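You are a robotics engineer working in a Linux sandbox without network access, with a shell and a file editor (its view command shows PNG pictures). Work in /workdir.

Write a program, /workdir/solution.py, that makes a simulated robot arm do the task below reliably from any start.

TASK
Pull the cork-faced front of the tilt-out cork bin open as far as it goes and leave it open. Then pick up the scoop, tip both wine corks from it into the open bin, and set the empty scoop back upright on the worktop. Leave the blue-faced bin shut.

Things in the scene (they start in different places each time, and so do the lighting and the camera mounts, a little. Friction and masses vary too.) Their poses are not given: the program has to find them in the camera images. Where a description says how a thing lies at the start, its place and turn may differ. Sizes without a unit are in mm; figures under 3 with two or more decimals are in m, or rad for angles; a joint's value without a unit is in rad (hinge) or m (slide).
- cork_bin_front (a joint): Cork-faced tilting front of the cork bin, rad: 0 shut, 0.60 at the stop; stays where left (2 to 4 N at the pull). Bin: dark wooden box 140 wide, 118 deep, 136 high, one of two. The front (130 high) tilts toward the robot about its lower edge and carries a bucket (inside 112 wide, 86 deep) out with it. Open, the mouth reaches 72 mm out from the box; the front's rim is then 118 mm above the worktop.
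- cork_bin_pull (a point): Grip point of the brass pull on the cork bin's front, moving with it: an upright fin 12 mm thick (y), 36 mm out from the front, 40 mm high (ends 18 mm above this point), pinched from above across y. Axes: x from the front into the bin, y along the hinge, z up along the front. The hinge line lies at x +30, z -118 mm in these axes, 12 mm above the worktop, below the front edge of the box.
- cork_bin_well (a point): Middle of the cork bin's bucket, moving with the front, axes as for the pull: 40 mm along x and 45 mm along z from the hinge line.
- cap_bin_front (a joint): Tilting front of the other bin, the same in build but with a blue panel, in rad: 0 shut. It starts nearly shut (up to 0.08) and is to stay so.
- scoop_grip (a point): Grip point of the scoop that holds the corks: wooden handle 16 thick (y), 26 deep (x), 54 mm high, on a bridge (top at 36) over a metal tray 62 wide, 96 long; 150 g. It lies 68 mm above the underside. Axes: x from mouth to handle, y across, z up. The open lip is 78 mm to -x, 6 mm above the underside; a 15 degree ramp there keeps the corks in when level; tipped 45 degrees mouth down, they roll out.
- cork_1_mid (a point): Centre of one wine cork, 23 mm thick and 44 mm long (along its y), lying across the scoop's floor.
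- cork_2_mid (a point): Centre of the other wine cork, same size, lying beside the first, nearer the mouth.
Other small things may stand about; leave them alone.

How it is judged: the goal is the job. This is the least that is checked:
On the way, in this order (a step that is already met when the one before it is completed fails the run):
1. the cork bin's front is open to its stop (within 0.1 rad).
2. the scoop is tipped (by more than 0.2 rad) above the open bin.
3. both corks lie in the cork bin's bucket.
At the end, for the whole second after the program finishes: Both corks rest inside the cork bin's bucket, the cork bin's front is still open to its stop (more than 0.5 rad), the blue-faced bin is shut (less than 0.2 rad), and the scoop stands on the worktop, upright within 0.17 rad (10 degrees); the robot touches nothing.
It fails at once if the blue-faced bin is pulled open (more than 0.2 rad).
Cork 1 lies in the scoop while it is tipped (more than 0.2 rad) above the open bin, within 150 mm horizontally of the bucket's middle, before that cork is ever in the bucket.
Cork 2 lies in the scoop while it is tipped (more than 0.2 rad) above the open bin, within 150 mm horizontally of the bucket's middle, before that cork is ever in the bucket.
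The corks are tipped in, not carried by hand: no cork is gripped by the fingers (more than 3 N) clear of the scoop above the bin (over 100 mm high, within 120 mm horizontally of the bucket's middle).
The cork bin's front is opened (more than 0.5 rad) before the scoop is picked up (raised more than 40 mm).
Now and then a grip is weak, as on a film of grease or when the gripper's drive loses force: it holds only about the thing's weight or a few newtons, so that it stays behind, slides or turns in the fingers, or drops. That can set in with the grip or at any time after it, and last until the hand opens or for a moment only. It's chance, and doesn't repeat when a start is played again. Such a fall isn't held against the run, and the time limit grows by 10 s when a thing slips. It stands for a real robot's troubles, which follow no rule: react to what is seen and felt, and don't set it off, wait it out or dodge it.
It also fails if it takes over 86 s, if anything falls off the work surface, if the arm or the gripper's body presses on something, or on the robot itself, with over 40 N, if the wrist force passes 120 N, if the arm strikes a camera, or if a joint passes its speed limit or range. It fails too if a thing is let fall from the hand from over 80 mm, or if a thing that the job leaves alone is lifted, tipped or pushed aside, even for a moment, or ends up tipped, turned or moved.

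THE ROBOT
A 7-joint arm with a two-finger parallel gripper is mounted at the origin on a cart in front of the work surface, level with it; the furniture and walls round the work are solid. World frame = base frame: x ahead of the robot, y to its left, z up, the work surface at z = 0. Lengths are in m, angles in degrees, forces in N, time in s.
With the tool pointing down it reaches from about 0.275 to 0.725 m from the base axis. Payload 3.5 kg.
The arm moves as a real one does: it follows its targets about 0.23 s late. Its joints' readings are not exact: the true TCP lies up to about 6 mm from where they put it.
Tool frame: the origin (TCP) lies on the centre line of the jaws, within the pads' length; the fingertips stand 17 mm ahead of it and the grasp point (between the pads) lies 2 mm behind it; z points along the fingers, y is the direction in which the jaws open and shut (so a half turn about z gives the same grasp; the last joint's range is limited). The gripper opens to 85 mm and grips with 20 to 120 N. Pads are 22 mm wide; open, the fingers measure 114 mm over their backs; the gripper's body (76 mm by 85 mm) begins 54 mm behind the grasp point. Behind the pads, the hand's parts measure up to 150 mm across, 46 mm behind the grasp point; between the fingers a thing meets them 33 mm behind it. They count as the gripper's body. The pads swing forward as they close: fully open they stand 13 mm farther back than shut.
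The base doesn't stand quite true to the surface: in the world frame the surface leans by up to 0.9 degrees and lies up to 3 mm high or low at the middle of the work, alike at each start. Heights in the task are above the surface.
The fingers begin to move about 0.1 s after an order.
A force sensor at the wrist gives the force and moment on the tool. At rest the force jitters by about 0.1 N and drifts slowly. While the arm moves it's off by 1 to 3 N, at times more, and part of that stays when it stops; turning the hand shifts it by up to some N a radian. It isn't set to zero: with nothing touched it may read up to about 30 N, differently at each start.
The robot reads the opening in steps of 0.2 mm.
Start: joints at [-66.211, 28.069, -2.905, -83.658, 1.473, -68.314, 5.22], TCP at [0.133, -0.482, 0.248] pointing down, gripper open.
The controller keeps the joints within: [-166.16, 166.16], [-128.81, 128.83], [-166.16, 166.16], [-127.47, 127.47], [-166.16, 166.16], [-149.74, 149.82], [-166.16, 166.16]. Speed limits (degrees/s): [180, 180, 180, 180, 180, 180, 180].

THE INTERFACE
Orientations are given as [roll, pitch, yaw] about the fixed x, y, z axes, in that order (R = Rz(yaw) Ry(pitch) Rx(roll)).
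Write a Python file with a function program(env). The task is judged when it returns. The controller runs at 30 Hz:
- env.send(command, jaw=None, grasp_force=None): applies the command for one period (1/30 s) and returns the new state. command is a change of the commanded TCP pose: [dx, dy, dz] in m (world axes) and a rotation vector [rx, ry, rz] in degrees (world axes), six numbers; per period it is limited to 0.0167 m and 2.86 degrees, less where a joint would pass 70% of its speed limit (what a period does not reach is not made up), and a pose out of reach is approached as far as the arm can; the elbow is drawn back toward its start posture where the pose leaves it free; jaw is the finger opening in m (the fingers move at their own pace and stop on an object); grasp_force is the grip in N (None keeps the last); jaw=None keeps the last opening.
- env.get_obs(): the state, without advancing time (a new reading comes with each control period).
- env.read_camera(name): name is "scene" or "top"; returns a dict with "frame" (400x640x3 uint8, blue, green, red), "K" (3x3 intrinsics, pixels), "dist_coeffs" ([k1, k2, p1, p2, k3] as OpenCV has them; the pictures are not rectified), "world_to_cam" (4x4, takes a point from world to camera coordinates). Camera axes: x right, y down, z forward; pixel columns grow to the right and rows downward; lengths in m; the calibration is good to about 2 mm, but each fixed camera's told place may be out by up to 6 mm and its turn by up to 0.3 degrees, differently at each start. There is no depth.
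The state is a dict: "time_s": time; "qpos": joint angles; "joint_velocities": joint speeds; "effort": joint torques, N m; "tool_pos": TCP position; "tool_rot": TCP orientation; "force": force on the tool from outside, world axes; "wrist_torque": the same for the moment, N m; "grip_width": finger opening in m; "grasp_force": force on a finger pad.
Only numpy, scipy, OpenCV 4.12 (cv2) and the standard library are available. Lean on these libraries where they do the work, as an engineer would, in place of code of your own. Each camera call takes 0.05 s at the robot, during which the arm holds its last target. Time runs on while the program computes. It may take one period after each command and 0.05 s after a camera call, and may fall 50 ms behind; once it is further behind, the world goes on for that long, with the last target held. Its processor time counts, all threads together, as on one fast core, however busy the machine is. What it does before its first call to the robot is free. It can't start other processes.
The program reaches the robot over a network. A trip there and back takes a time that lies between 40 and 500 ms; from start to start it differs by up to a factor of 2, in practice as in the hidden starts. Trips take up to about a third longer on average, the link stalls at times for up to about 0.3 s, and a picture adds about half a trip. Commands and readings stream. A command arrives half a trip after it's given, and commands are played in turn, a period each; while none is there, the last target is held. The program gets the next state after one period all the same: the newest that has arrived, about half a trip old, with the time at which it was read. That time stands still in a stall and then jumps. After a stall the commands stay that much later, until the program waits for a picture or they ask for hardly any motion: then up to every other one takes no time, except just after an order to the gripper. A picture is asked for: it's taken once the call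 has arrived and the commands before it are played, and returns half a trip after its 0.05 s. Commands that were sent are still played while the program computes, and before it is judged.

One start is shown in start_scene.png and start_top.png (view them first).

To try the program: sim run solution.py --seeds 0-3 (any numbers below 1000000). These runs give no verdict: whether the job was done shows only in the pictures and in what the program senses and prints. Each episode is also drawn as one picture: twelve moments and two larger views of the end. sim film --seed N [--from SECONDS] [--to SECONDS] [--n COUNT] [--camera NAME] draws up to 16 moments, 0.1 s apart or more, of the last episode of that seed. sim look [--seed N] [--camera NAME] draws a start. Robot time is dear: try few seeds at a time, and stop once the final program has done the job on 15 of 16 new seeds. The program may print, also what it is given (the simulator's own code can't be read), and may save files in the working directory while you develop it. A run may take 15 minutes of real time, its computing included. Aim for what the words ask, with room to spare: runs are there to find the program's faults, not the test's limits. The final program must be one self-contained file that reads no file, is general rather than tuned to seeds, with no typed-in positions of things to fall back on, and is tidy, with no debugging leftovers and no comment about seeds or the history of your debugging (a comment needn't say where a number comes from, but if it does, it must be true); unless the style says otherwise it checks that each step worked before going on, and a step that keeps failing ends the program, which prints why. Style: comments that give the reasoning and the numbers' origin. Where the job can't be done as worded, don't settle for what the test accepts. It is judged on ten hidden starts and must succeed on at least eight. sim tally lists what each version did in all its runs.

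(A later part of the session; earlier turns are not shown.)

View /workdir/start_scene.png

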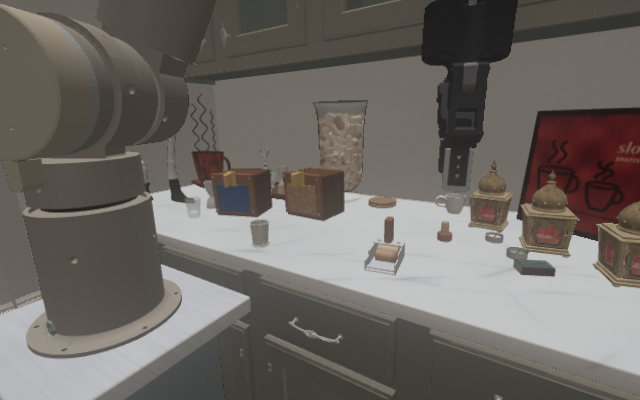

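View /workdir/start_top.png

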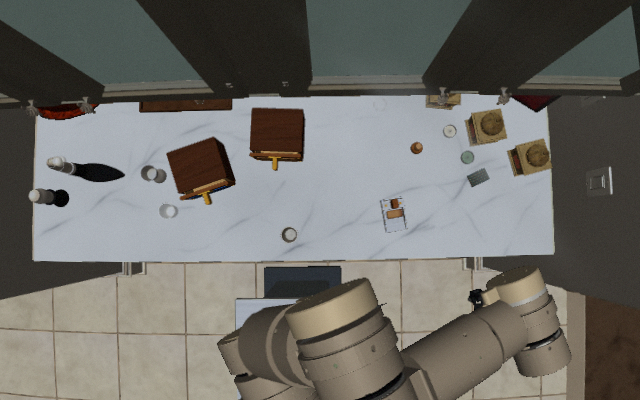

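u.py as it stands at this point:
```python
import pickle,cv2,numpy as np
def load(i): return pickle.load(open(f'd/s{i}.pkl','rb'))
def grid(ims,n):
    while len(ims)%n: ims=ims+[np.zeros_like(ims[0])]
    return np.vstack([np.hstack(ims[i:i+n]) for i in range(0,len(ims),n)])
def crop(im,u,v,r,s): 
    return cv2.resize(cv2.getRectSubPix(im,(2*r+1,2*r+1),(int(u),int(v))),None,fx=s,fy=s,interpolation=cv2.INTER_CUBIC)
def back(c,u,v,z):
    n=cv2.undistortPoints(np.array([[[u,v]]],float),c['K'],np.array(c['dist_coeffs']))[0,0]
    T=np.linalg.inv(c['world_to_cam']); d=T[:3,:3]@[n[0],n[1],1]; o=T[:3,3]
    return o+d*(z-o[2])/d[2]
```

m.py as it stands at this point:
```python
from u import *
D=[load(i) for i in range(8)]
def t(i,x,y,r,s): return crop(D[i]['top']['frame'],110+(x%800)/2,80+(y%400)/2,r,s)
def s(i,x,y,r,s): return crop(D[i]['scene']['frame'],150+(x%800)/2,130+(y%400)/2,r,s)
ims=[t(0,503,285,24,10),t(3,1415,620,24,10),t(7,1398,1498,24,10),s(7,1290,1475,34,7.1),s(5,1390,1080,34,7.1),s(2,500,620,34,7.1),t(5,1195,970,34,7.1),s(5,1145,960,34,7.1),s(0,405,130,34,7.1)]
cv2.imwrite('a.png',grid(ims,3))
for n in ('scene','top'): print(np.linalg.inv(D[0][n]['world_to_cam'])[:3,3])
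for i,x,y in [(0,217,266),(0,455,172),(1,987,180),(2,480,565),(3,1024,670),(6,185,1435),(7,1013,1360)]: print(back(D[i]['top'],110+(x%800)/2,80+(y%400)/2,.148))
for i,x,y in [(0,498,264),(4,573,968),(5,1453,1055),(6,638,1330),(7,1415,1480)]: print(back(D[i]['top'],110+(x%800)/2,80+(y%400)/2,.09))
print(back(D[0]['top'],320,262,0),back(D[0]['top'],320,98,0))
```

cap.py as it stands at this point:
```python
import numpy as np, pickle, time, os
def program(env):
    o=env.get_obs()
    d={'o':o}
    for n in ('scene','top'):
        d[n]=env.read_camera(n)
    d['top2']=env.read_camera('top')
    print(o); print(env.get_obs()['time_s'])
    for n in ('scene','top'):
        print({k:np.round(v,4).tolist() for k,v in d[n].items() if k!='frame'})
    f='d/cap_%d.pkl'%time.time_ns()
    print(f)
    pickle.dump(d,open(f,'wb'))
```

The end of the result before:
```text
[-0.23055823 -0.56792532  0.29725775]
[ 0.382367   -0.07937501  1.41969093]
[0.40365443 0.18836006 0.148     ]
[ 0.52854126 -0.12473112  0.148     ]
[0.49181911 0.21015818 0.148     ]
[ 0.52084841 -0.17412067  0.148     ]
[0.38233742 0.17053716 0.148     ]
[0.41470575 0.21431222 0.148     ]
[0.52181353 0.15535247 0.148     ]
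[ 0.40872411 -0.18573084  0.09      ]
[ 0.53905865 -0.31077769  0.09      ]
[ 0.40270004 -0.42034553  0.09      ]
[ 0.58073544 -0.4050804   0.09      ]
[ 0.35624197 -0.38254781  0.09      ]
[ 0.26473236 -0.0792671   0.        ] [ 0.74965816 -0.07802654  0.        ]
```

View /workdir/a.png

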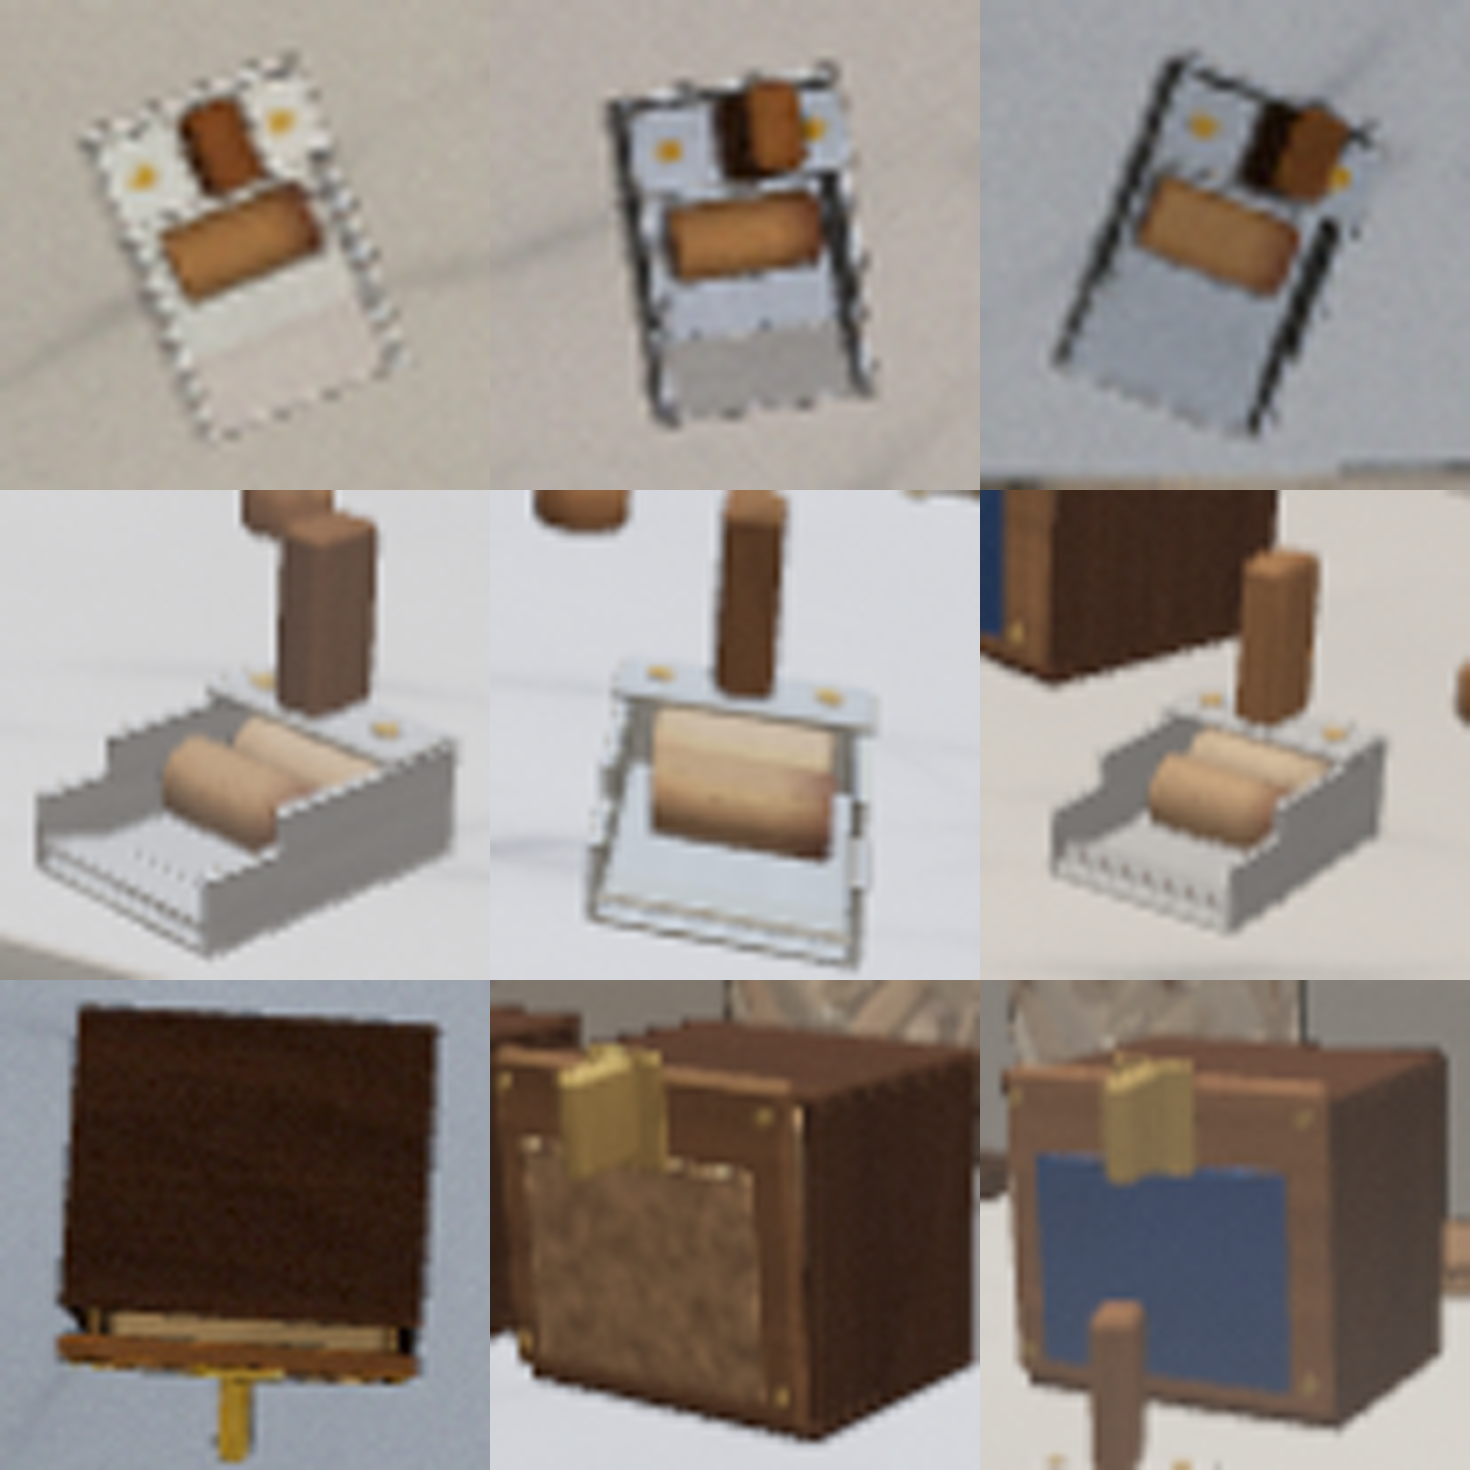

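```bash
cd /workdir; cat > kin.py <<'E'
import numpy as np, pickle, time
from scipy.spatial.transform import Rotation as R
def program(env):
    o=env.get_obs(); p=o['tool_pos'].copy(); r=R.from_euler('xyz',o['tool_rot'],degrees=True)
    log=[]; shots=[]
    def shot(): shots.append(dict(scene=env.read_camera('scene'),top=env.read_camera('top'),o=env.send(np.zeros(6))))
    def go(p1,r1,T,jaw=None):
        nonlocal p,r
        n=int(T*30); s=np.linspace(0,1,n+1); s=s*s*(3-2*s); dp=np.array(p1)-p; dr=(r1*r.inv()).as_rotvec(degrees=True)
        for a,ds in zip(s[1:],np.diff(s)):
            log.append((p+a*dp,env.send(np.r_[dp,dr]*ds,jaw=jaw)))
        p=np.array(p1); r=r1
        for i in range(20): log.append((p,env.send(np.zeros(6))))
        shot()
    def ori(yaw,t): return R.from_euler('z',yaw,degrees=True)*R.from_euler('y',-t,degrees=True)*R.from_euler('x',180,degrees=True)
    shot()
    go([.42,-.3,.25],ori(0,0),2.5)
    go([.5,-.28,.2],ori(0,45),2)
    go([.5,-.28,.2],ori(0,45),.5,0)
    go([.45,-.05,.24],ori(0,30),2,.04)
    go([.45,0.1,.25],ori(-70,35),2.5)
    pickle.dump((log,shots),open('d/kin.pkl','wb'))
E
sim run kin.py --seeds 3; cat > m.py <<'E'
from u import *
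from scipy.spatial.transform import Rotation as R
from scipy.optimize import least_squares
log,shots=pickle.load(open('d/kin.pkl','rb'))
cv2.imwrite('a.png',grid([s[n]['frame'] for s in shots[1:] for n in ('scene','top')],2))
np.set_printoptions(precision=4,suppress=True,linewidth=170)
for p,o in log[::12]: print(round(o['time_s'],2),p,o['tool_pos']-p,o['qpos'].round(0),o['force'].round(1),o['wrist_torque'].round(2),o['grip_width'])
import itertools
def fk(q,L,sg):
    T=R.identity();p=np.zeros(3)
    for i in range(7):
        p=p+T.apply(L[i]); T=T*R.from_euler('zy'[i%2],sg[i]*q[i],degrees=True)
    return p+T.apply(L[7]),T
S=[o for p,o in log[::15]]
best=[]
for sg in itertools.product([1,-1],repeat=7):
    E=[fk(o['qpos'],np.zeros((8,3)),sg)[1].inv()*R.from_euler('xyz',o['tool_rot'],degrees=True) for o in S[::3]]
    best.append((max((e*E[0].inv()).magnitude() for e in E),sg,E[0].as_rotvec(degrees=True).tolist()))
best.sort(); print(best[:3])
sg=[b for b in best[:2] if b[1][1]==1][0][1]
def mk(x):
    L=np.zeros((8,3)); L[1,2],L[3,2],L[5,2],L[7,2]=x[:4]; L[1,0],L[3,0],L[4,0],L[6,0]=x[4:8]; return L
r=least_squares(lambda x:np.concatenate([fk(o['qpos'],mk(x),sg)[0]-o['tool_pos'] for o in S]),np.r_[[.3]*4,[0]*4]); print(r.x,abs(r.fun).max())
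E
python3 m.py
```

View /workdir/a.png

```text
seed 3: ran (16.57 s)
  peaks (forces smoothed over 0.04 s; joint_speed as a share of its limit): {'wrist_N': 0.55, 'joint_speed': 0.44}
seed 3 drawn, picture: /workdir/pics/film_9_3.png
1 run
0.38 [ 0.1346 -0.4815  0.248 ] [-0.0001 -0.0001  0.    ] [-66.  28.  -3. -84.   2. -68.   5.] [ 8.4 -0.   0.6] [-0.   -0.12  0.08] 0.085324
0.78 [ 0.1572 -0.4672  0.2482] [-0.0206 -0.0137  0.001 ] [-66.  28.  -3. -84.   1. -68.   5.] [ 7.9 -0.3  0.1] [-0.02 -0.08  0.08] 0.085324
1.18 [ 0.2085 -0.4346  0.2485] [-0.0416 -0.0264  0.0002] [-63.  26.  -1. -86.   1. -67.   2.] [ 8.1 -0.7  0. ] [-0.02 -0.09  0.05] 0.085324
1.58 [ 0.2744 -0.3926  0.249 ] [-0.0523 -0.0334  0.0001] [-57.  24.   1. -89.  -1. -67.  -4.] [ 7.2 -0.4  0.8] [-0.01 -0.1   0.05] 0.085324
1.98 [ 0.3408 -0.3504  0.2494] [-0.052  -0.0336  0.0001] [-50.  23.   5. -91.  -2. -66. -10.] [ 8.  -0.1  0.4] [ 0.01 -0.09  0.04] 0.085324
2.38 [ 0.3939 -0.3166  0.2498] [-0.0414 -0.0264  0.0007] [-43.  23.   8. -90.  -4. -67. -17.] [6.9 0.5 1.1] [-0.   -0.1   0.04] 0.085324
2.78 [ 0.4194 -0.3004  0.25  ] [-0.0195 -0.0122  0.    ] [-39.  25.  11. -87.  -5. -68. -22.] [ 7.2 -0.4  0.3] [-0.   -0.11  0.  ] 0.085324
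3.18 [ 0.42 -0.3   0.25] [-0.002  -0.0012  0.0003] [-36.  26.  10. -86.  -5. -69. -25.] [ 7.  -0.4  0.4] [-0.01 -0.1   0.01] 0.085324
3.98 [ 0.4203 -0.2999  0.2498] [-0.0014 -0.0003  0.0004] [-35.  26.   8. -85.  -4. -69. -26.] [ 6.7 -0.2  0.2] [ 0.02 -0.09  0.02] 0.085324
4.38 [ 0.431  -0.2972  0.2431] [-0.0092 -0.0029  0.0053] [-34.  26.   7. -85.  -3. -68. -27.] [ 6.7 -0.5  0.3] [-0.02 -0.08  0.01] 0.085324
4.78 [ 0.452 -0.292  0.23 ] [-0.0166 -0.0031  0.0102] [-34.  24.   5. -90.   3. -58. -32.] [ 6.8 -0.5  0.3] [0.   0.05 0.01] 0.085324
5.18 [ 0.4756 -0.2861  0.2152] [-0.0191 -0.0039  0.0116] [-38.  21.   4. -98.  14. -44. -43.] [ 6.4 -0.7  0.2] [-0.03  0.27 -0.  ] 0.085324
5.58 [ 0.4941 -0.2815  0.2037] [-0.0145 -0.0022  0.0091] [ -46.   20.    9. -106.   35.  -31.  -65.] [ 7.1 -0.1 -0.1] [0.   0.46 0.  ] 0.085324
5.98 [ 0.5  -0.28  0.2 ] [-0.0055 -0.0016  0.004 ] [ -56.   21.   15. -111.   57.  -27.  -90.] [ 6.8  0.1 -0.1] [-0.01  0.6   0.01] 0.085324
6.38 [ 0.5  -0.28  0.2 ] [-0.0026 -0.0006  0.0003] [ -57.   22.   15. -111.   64.  -27.  -98.] [ 6.9  0.2 -0.4] [0.01 0.64 0.03] 0.085324
7.18 [ 0.5  -0.28  0.2 ] [-0.0011 -0.0002  0.0003] [ -55.   23.   12. -110.   65.  -29. -100.] [ 7.2  0.  -0.4] [-0.    0.64  0.01] 0.084826
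7.58 [ 0.5  -0.28  0.2 ] [-0.0011 -0.0002  0.0002] [ -54.   23.   10. -110.   66.  -29. -100.] [ 7.  -0.2 -0.1] [0.   0.63 0.02] 0.026892
7.98 [ 0.5  -0.28  0.2 ] [-0.0011 -0.0002  0.0003] [ -53.   24.    9. -109.   66.  -30. -100.] [ 6.9 -0.2 -0.1] [-0.01  0.63  0.01] 0.0
8.78 [ 0.4981 -0.2713  0.2015] [ 0.0007 -0.0089 -0.0012] [ -52.   24.    7. -109.   67.  -30. -101.] [ 6.9 -0.1 -0.1] [-0.03  0.63  0.01] 0.004648
9.18 [ 0.4881 -0.2254  0.2095] [ 0.0073 -0.0371 -0.0063] [ -48.   22.    5. -110.   65.  -29.  -98.] [ 7.4 -0.5 -0.3] [-0.02  0.62 -0.01] 0.040006
9.58 [ 0.4738 -0.1593  0.221 ] [ 0.0107 -0.0512 -0.0086] [ -37.   17.    2. -114.   59.  -26.  -84.] [ 6.8 -0.6  0.4] [-0.02  0.56  0.02] 0.040006
9.98 [ 0.4598 -0.0949  0.2322] [ 0.0095 -0.0481 -0.0083] [ -16.   13.   -6. -117.   43.  -21.  -58.] [ 7.1 -0.7 -0.9] [-0.02  0.5  -0.  ] 0.040006
10.38 [ 0.451  -0.0545  0.2392] [ 0.0051 -0.0283 -0.0036] [  10.   13.  -19. -118.   26.  -20.  -29.] [ 6.8  0.5 -0.2] [0.02 0.46 0.02] 0.040006
10.78 [ 0.45 -0.05  0.24] [-0.0014 -0.0017  0.0006] [  24.   14.  -27. -117.   19.  -20.  -16.] [ 6.7  0.2 -0.2] [0.01 0.42 0.03] 0.040006
11.18 [ 0.45 -0.05  0.24] [-0.0013 -0.0005  0.0003] [  25.   14.  -27. -117.   18.  -21.  -14.] [ 7.1 -0.   0. ] [0.01 0.4  0.01] 0.040006
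11.98 [ 0.45   -0.0413  0.2406] [-0.0011 -0.0075 -0.0003] [  26.   15.  -28. -117.   17.  -20.  -13.] [ 7.1 -0.  -0.4] [-0.01  0.43  0.01] 0.040006
12.38 [ 0.45   -0.0163  0.2422] [-0.0021 -0.0199 -0.0028] [  41.   20.  -38. -117.   16.  -18.    1.] [ 7.   0.1 -0.1] [0.05 0.41 0.01] 0.040006
12.78 [0.45   0.0175 0.2445] [-0.0013 -0.0268 -0.0039] [  60.   34.  -51. -113.   20.  -20.   21.] [ 7.2 -0.1 -0.1] [0.14 0.39 0.05] 0.040006
13.18 [0.45   0.0529 0.2469] [-0.0003 -0.0268 -0.0034] [  69.   48.  -59. -105.   22.  -30.   44.] [ 7.7  0.  -0.4] [0.31 0.35 0.07] 0.040006
13.58 [0.45   0.0824 0.2488] [-0.0002 -0.0204 -0.0042] [ 72.  57. -61. -95.  21. -44.  66.] [ 7.7 -0.2 -1.4] [0.43 0.27 0.1 ] 0.040006
13.98 [0.45   0.0988 0.2499] [-0.0003 -0.0093 -0.003 ] [ 70.  61. -59. -86.  17. -55.  83.] [ 7.8  0.  -0. ] [0.48 0.18 0.09] 0.040006
14.38 [0.45 0.1  0.25] [-0.0007  0.001  -0.0031] [ 69.  60. -55. -83.  12. -61.  92.] [ 8.5 -0.1 -0.3] [0.54 0.14 0.13] 0.040006
14.78 [0.45 0.1  0.25] [-0.0013 -0.0002  0.0002] [ 68.  57. -52. -84.   7. -61.  97.] [ 8.1 -0.3 -0.3] [0.5  0.13 0.11] 0.040006
[(1.3390614691932651e-15, (1, 1, 1, -1, 1, -1, 1), [2.4901900314168874e-14, 2.8678168112594955e-14, 179.99960111352576]), (1.18889000092905, (1, 1, 1, 1, -1, -1, -1), [-177.6420068713466, -0.4904380644865157, -19.635760980823488]), (1.521079869565077, (1, -1, -1, 1, 1, 1, 1), [-0.6282755161774938, -4.3015487161505455, -174.9909228223133])]
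[ 0.5847  0.3443  0.5258  0.4819  0.0992 -0.3531  0.1294 -0.1189] 0.059204788004903044
```

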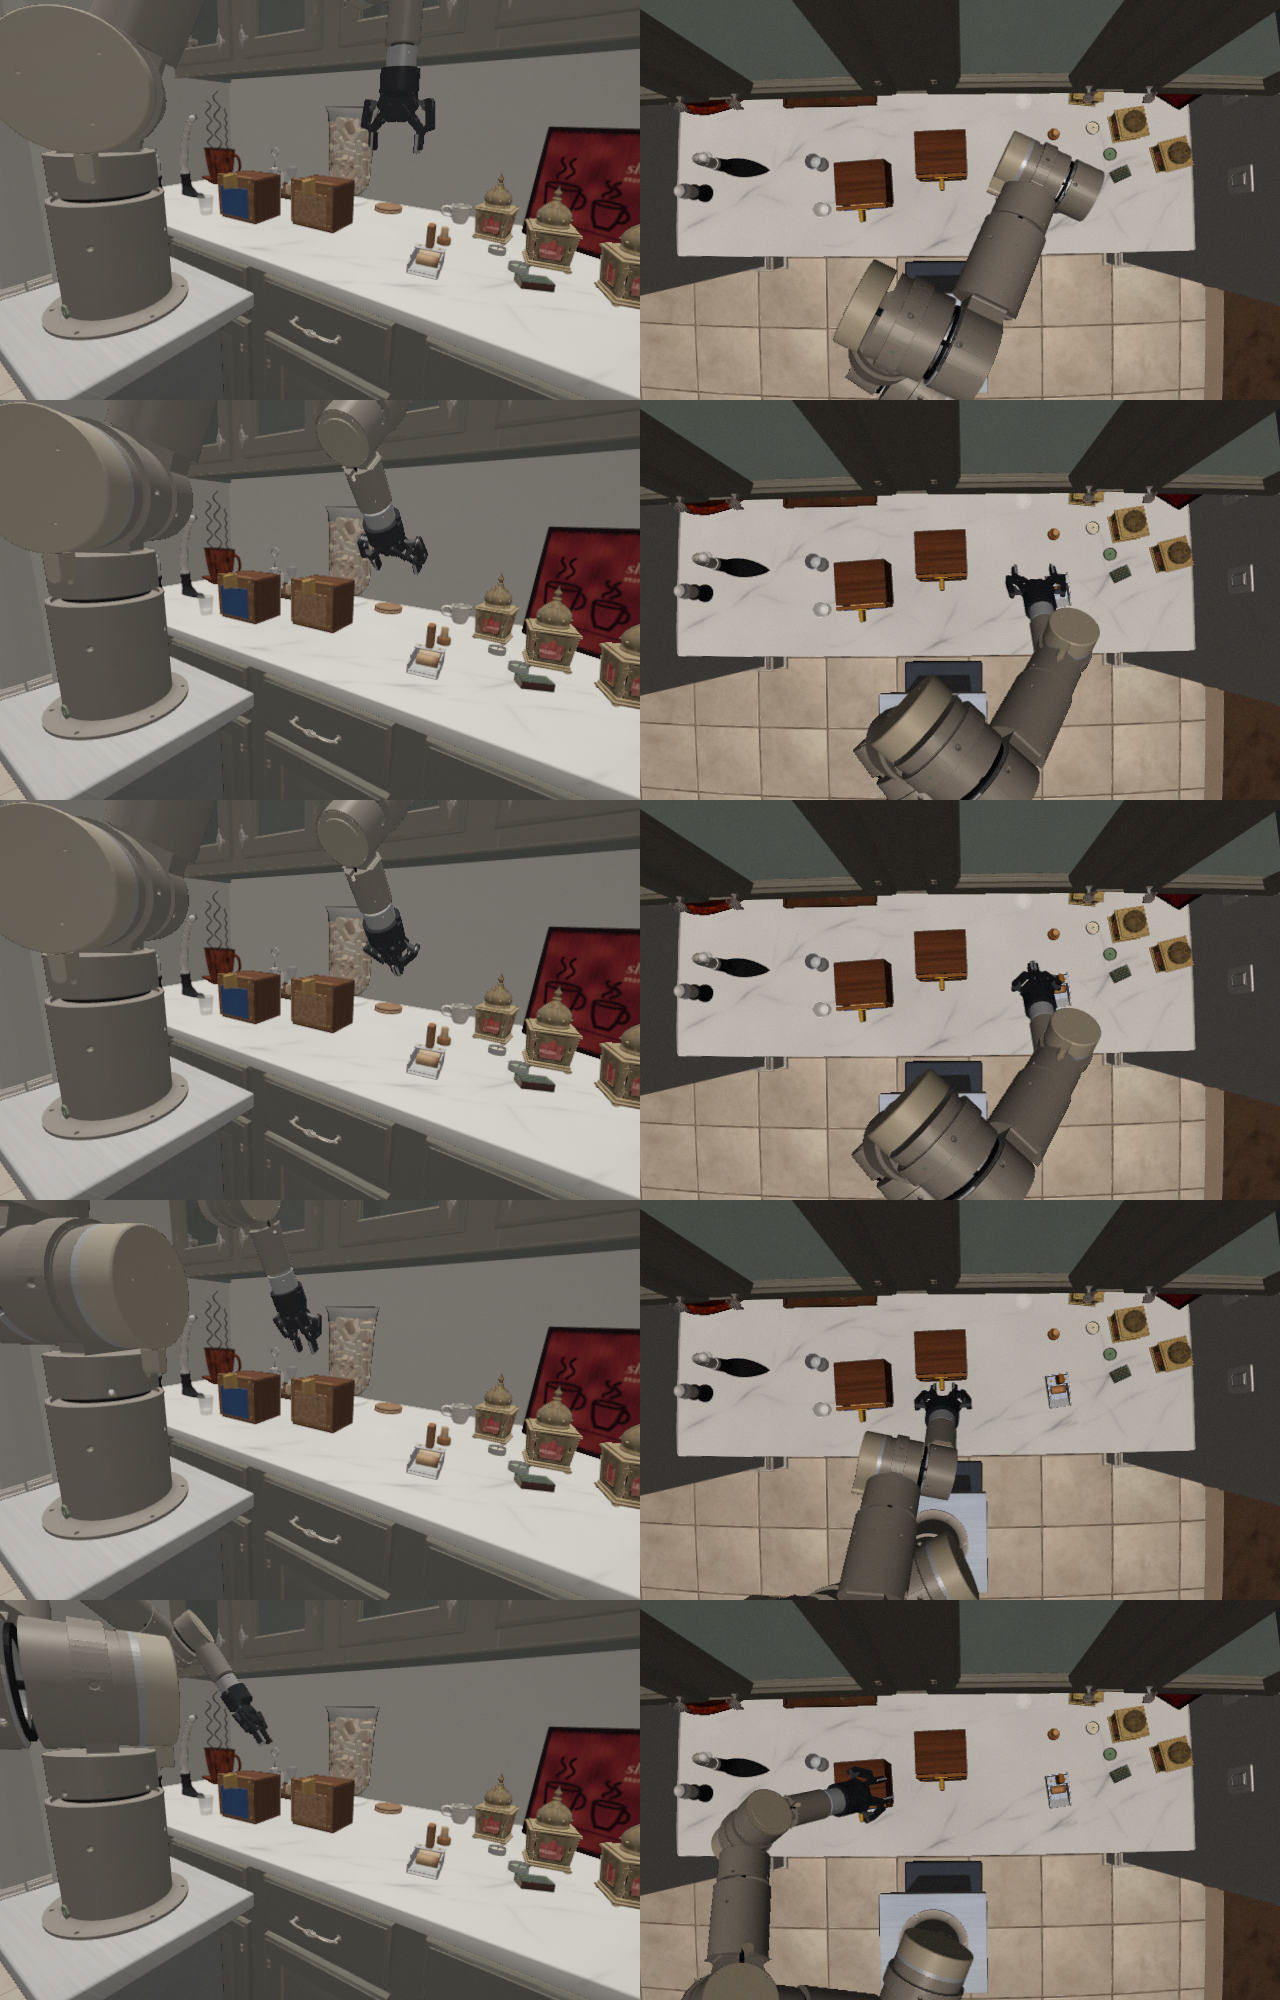

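```bash
cd /workdir; cat > m.py <<'E'
from u import *
from scipy.spatial.transform import Rotation as R
log,shots=pickle.load(open('d/kin.pkl','rb'))
np.set_printoptions(precision=4,suppress=True,linewidth=170)
sg=(1,1,1,-1,1,-1,1)
A=[];b=[]
for p,o in log:
    T=R.identity(); row=[np.eye(3)]
    for i in range(7):
        T=T*R.from_euler('zy'[i%2],sg[i]*o['qpos'][i],degrees=True); row.append(T.as_matrix())
    A.append(np.hstack(row)); b.append(o['tool_pos'])
A=np.vstack(A);b=np.concatenate(b)
x=np.linalg.lstsq(A,b,rcond=1e-9)[0]; print(x.reshape(8,3),abs(A@x-b).max())
# camera errors: static features
D=[load(i) for i in range(8)]
def ortho(c,x0,x1,y0,y1,z=0):
    X,Y=np.meshgrid(np.arange(x1,x0,-.001),np.arange(y1,y0,-.001),indexing='ij')
    P=np.stack([X,Y,X*0+z],-1).reshape(-1,3); W=c['world_to_cam']
    uv=cv2.projectPoints(P,cv2.Rodrigues(W[:3,:3])[0],W[:3,3],c['K'],np.array(c['dist_coeffs']))[0].reshape(*X.shape,2).astype('f4')
    return cv2.remap(c['frame'],uv,None,cv2.INTER_CUBIC).mean(2).astype('f4')
for reg in [(.22,.32,-.8,-.7),(.22,.32,.75,.85),(.46,.56,-.6,-.5)]:
    ref=ortho(D[3]['top'],*reg); out=[]
    for d in D:
        im=ortho(d['top'],reg[0]-.02,reg[1]+.02,reg[2]-.02,reg[3]+.02)
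        m=cv2.minMaxLoc(cv2.matchTemplate(im,ref,cv2.TM_CCOEFF_NORMED)); out.append((20-m[3][1],20-m[3][0],round(m[1],2)))
    print(out)
E
python3 m.py
```

```text
[[ 0.     -0.      0.1724]
 [ 0.      0.0597  0.1724]
 [ 0.      0.0597  0.2083]
 [-0.     -0.0497  0.2083]
 [-0.     -0.0497  0.1656]
 [ 0.     -0.038   0.1656]
 [-0.     -0.038   0.172 ]
 [-0.     -0.      0.172 ]] 3.191891195797325e-15
[(2, 6, 0.99), (-4, 18, 1.0), (5, 6, 0.98), (0, 0, 1.0), (-7, 14, 0.99), (-2, 20, 0.99), (2, 20, 0.99), (2, 4, 0.99)]
[(9, 8, 1.0), (-1, 16, 0.99), (7, 10, 0.99), (0, 0, 1.0), (2, 11, 1.0), (6, 7, 1.0), (-2, 4, 1.0), (-2, 5, 1.0)]
[(1, 6, 0.99), (-5, 15, 0.99), (4, 7, 0.99), (0, 0, 1.0), (-8, 13, 0.99), (-3, 8, 0.99), (1, 5, 0.99), (0, 6, 0.99)]
```

```bash
cd /workdir; cat > m.py <<'E'
from u import *
log,shots=pickle.load(open('d/kin.pkl','rb'))
s=shots[-1]
cv2.imwrite('a.png',np.vstack([cv2.resize(s[n]['frame'][:200],None,fx=2.5,fy=2.5,interpolation=cv2.INTER_CUBIC) for n in('scene','top')]+[np.hstack([crop(shots[2]['top']['frame'],395,185,40,400/81),crop(shots[3]['top']['frame'],395,185,40,400/81),crop(shots[2]['scene']['frame'],395,145,45,400/91),crop(shots[3]['scene']['frame'],395,145,45,400/91)])]).astype(float)*1.3)
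E
python3 m.py
```

View /workdir/a.png

```text
[ WARN:0@0.098] global loadsave.cpp:1063 imwrite_ Unsupported depth image for selected encoder is fallbacked to CV_8U.
```

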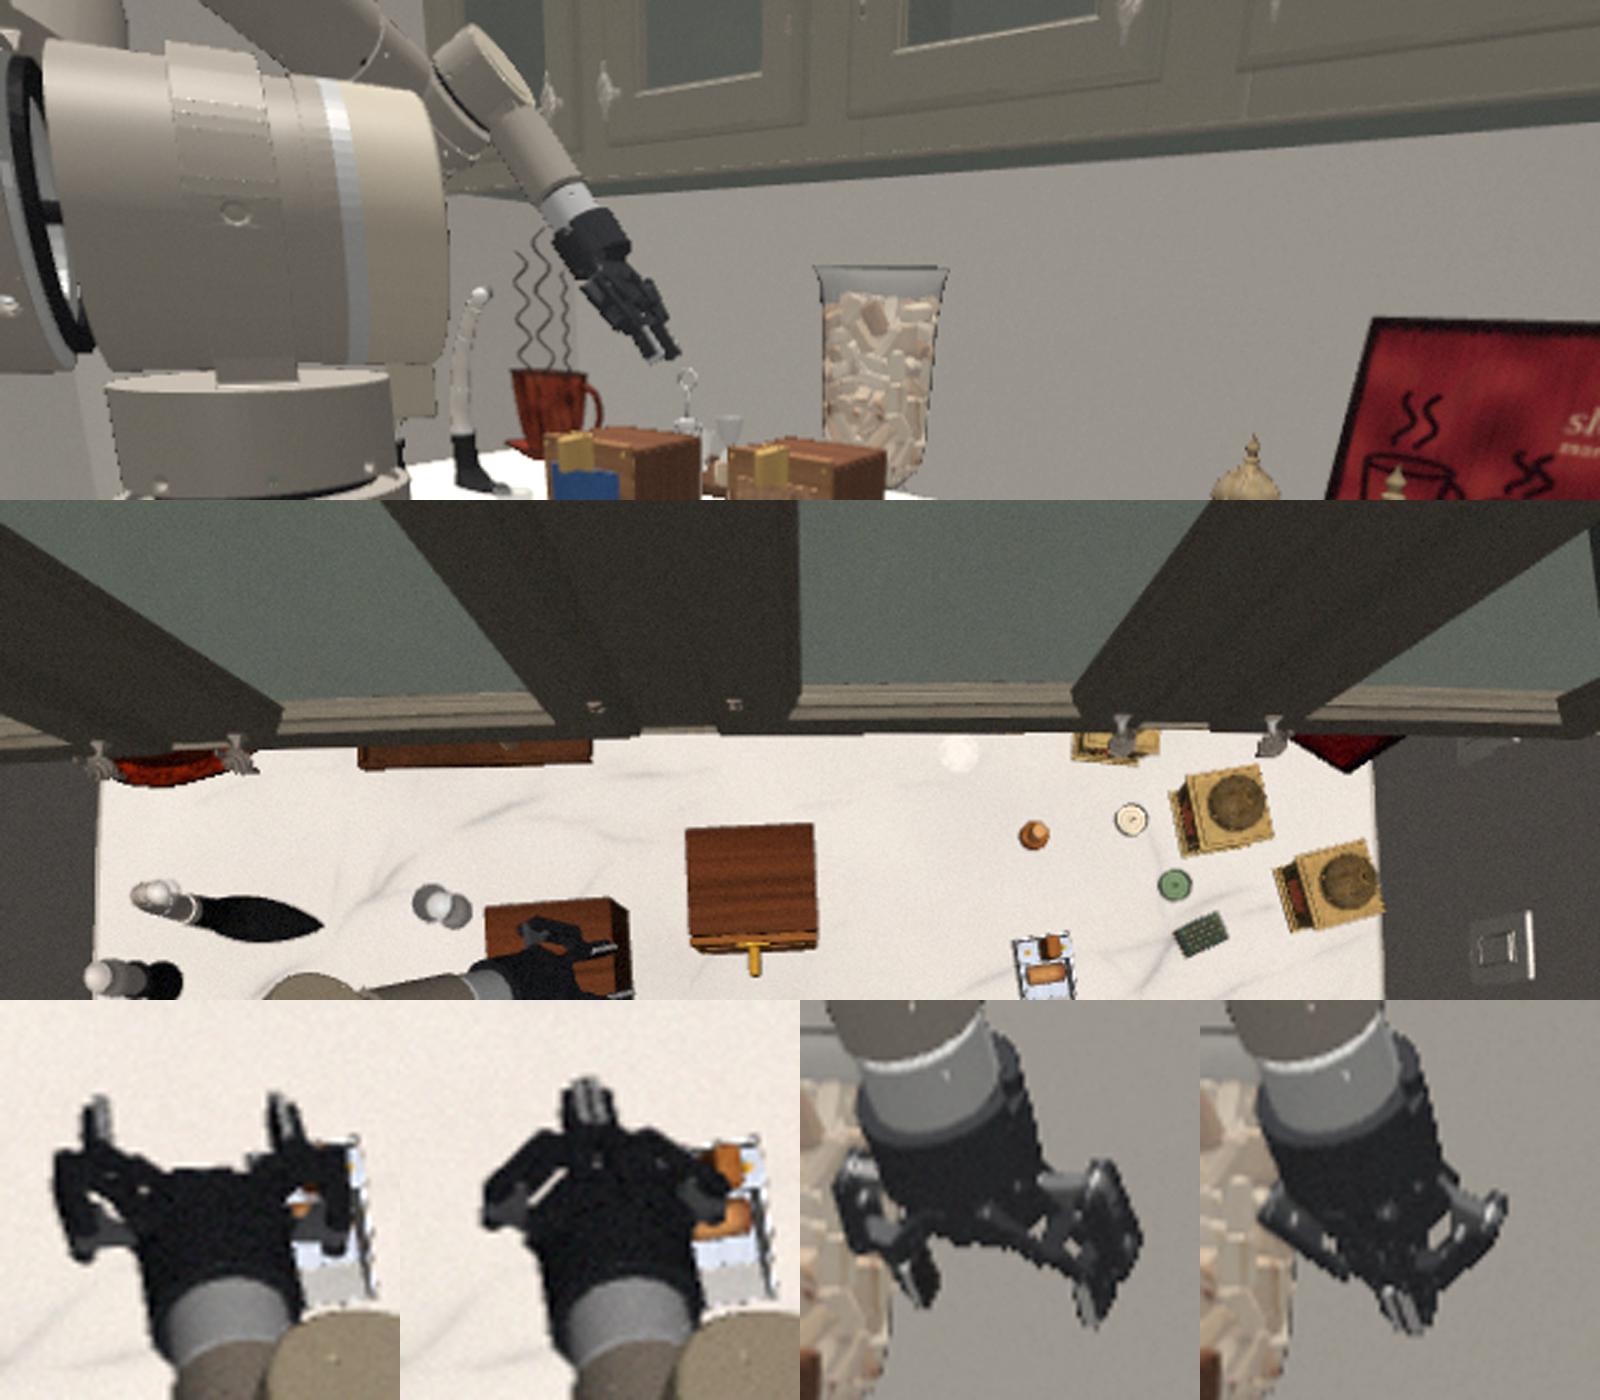

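```bash
cd /workdir; cat > m.py <<'E'
from u import *
log,shots=pickle.load(open('d/kin.pkl','rb'))
s=shots[-1]
np.set_printoptions(precision=3,suppress=True,linewidth=170)
def ray(c,u,v):
    o=np.linalg.inv(c['world_to_cam'])[:3,3]; d=back(c,u/2.5,v/2.5,0)-o; return o,d/np.linalg.norm(d)
def tri(a,b):
    (o1,d1),(o2,d2)=ray(s['scene'],*a),ray(s['top'],*b)
    t=np.linalg.lstsq(np.c_[d1,-d2],o2-o1,rcond=None)[0]; return o1+t[0]*d1,o2+t[1]*d2
print(tri((1128,10),(1122,238))); print(tri((608,88),(238,258)))
for a in [(1000,128),(1500,90)]:
  (o1,d1),(o2,d2)=ray(s['scene'],*a),ray(s['top'],900,233)
  t=np.linalg.solve(np.c_[d1,-d2][::2],(o2-o1)[::2]); print(o1+t[0]*d1)
print('lantern',tri((1396,468),(1245,300)))
print('stopper',back(s['top'],1034/2.5,335/2.5,.02))
E
python3 m.py
cat > arm.py <<'E'
import numpy as np
from scipy.spatial.transform import Rotation as R
sg=(1,1,1,-1,1,-1,1)
L=np.array([[0,0,.1724],[0,.0597,.1724],[0,.0597,.2083],[0,-.0497,.2083],[0,-.0497,.1656],[0,-.038,.1656],[0,-.038,.172],[0,0,.172]])
Q0=np.radians([-66.211, 28.069, -2.905, -83.658, 1.473, -68.314, 5.22])
LIM=np.radians([166,128.8,166,127.4,166,149.7,166])
def rot(i,a):
    c,s=np.cos(a),np.sin(a)
    return np.array([[c,-s,0],[s,c,0],[0,0,1]]) if i%2==0 else np.array([[c,0,s],[0,1,0],[-s,0,c]])
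def fk(q):
    T=np.eye(3);p=L[0].copy();P=[];A=[]
    for i in range(7):
        P.append(p);A.append(sg[i]*T[:,2-i%2]);T=T@rot(i,sg[i]*q[i]);p=p+T@L[i+1]
    P=np.array(P);A=np.array(A)
    return p,T@rot(0,np.pi),np.r_[np.cross(A,p-P).T,A.T],P,A
def step(q,p,r,k=.03):
    for it in range(2):
        p0,r0,J,_,_=fk(q); e=np.r_[p-p0,R.from_matrix(r@r0.T).as_rotvec()]
        Ji=J.T@np.linalg.inv(J@J.T+1e-5*np.eye(6)); dq=Ji@e
        if it==0: dq+=k*(np.eye(7)-Ji@J)@(Q0-q)
        q=np.clip(q+dq,-LIM,LIM)
    return q
if __name__=='__main__':
    import pickle
    log,_=pickle.load(open('d/kin.pkl','rb'))
    for k in (0,.003,.01,.03,.1):
        q=Q0.copy();E=[]
        for p,o in log:
            q=step(q,o['tool_pos'],R.from_euler('xyz',o['tool_rot'],degrees=True).as_matrix(),k);E.append(np.degrees(q[2]))
        print(k,np.round(E[::24]))
    print(np.round([o['qpos'][2] for p,o in log[::24]]))
E
python3 arm.py
```

```text
(array([ 0.598, -0.326,  0.555]), array([ 0.6  , -0.336,  0.558]))
(array([0.593, 0.332, 0.566]), array([0.596, 0.329, 0.565]))
[ 0.625 -0.205  0.475]
[ 0.628 -0.592  0.464]
lantern (array([ 0.627, -0.576,  0.174]), array([ 0.626, -0.572,  0.173]))
stopper [ 0.614 -0.371  0.02 ]
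0 [ -3.  -1.   7.  16.  18.  17.  22.  32.  32.  32.  29.  19.  -1. -17.
 -41. -38. -37.]
0.003 [ -3.  -1.   7.  16.  18.  17.  22.  31.  31.  30.  27.  16.  -1. -16.
 -41. -38. -38.]
0.01 [ -3.  -1.   7.  16.  18.  17.  22.  31.  29.  27.  23.  13.  -1. -15.
 -41. -39. -38.]
0.03 [ -3.  -1.   7.  16.  18.  17.  22.  29.  24.  22.  19.  11.   1. -12.
 -39. -38. -37.]
0.1 [-3. -1.  7. 16. 18. 17. 22. 24. 20. 20. 18. 12.  8.  1.  0. 21. 15.]
[ -3.  -1.   5.  11.   8.   5.   9.  15.  10.   7.   2. -19. -27. -38.
 -59. -59. -52.]
```

```bash
cd /workdir; cat > cap.py <<'E'
import pickle, time
def program(env):
    d={n:env.read_camera(n) for n in ('scene','top')}
    f='d/tmp_%d.pkl'%time.time_ns(); print('FILE',f)
    pickle.dump(d,open(f,'wb'))
E
cat > ren.py <<'E'
import sys,re,os
for l in sys.stdin:
    m=re.match(r'seed (\d+):',l)
    if m: s=m[1]
    if 'FILE' in l: os.rename(l.split()[-1],f'd/{sys.argv[1]}{s}.pkl')
    else: print(l,end='')
E
sim run cap.py --seeds 8-31 | python3 ren.py s | tail -1
cat > m.py <<'E'
from u import *
D=[load(i) for i in range(8,32)]
cv2.imwrite('a.png',grid([d['top']['frame'][80:280,110:510] for d in D],4))
from arm import *
from scipy.optimize import least_squares
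log,_=pickle.load(open('d/kin.pkl','rb'))
Q=np.radians([o['qpos'] for p,o in log]);t=np.array([o['time_s'] for p,o in log])
A=[];b=[]
for i in range(len(Q)-1):
    if abs(t[i+1]-t[i]-1/30)>.005: continue
    J=fk((Q[i]+Q[i+1])/2)[2]; n=np.linalg.svd(J)[2][-1]
    A.append(n*(Q0-Q[i])); b.append(n@(Q[i+1]-Q[i]))
x=np.linalg.lstsq(np.array(A),b,rcond=None)[0];print(x.round(4),np.std(b),np.std(A@x-b))
E
python3 m.py
```

View /workdir/a.png

```text
24 run
[ 0.0013  0.0076  0.0128  0.0354  0.0247  0.0143 -0.0031] 0.004618581573152146 0.0005848202577851905
```

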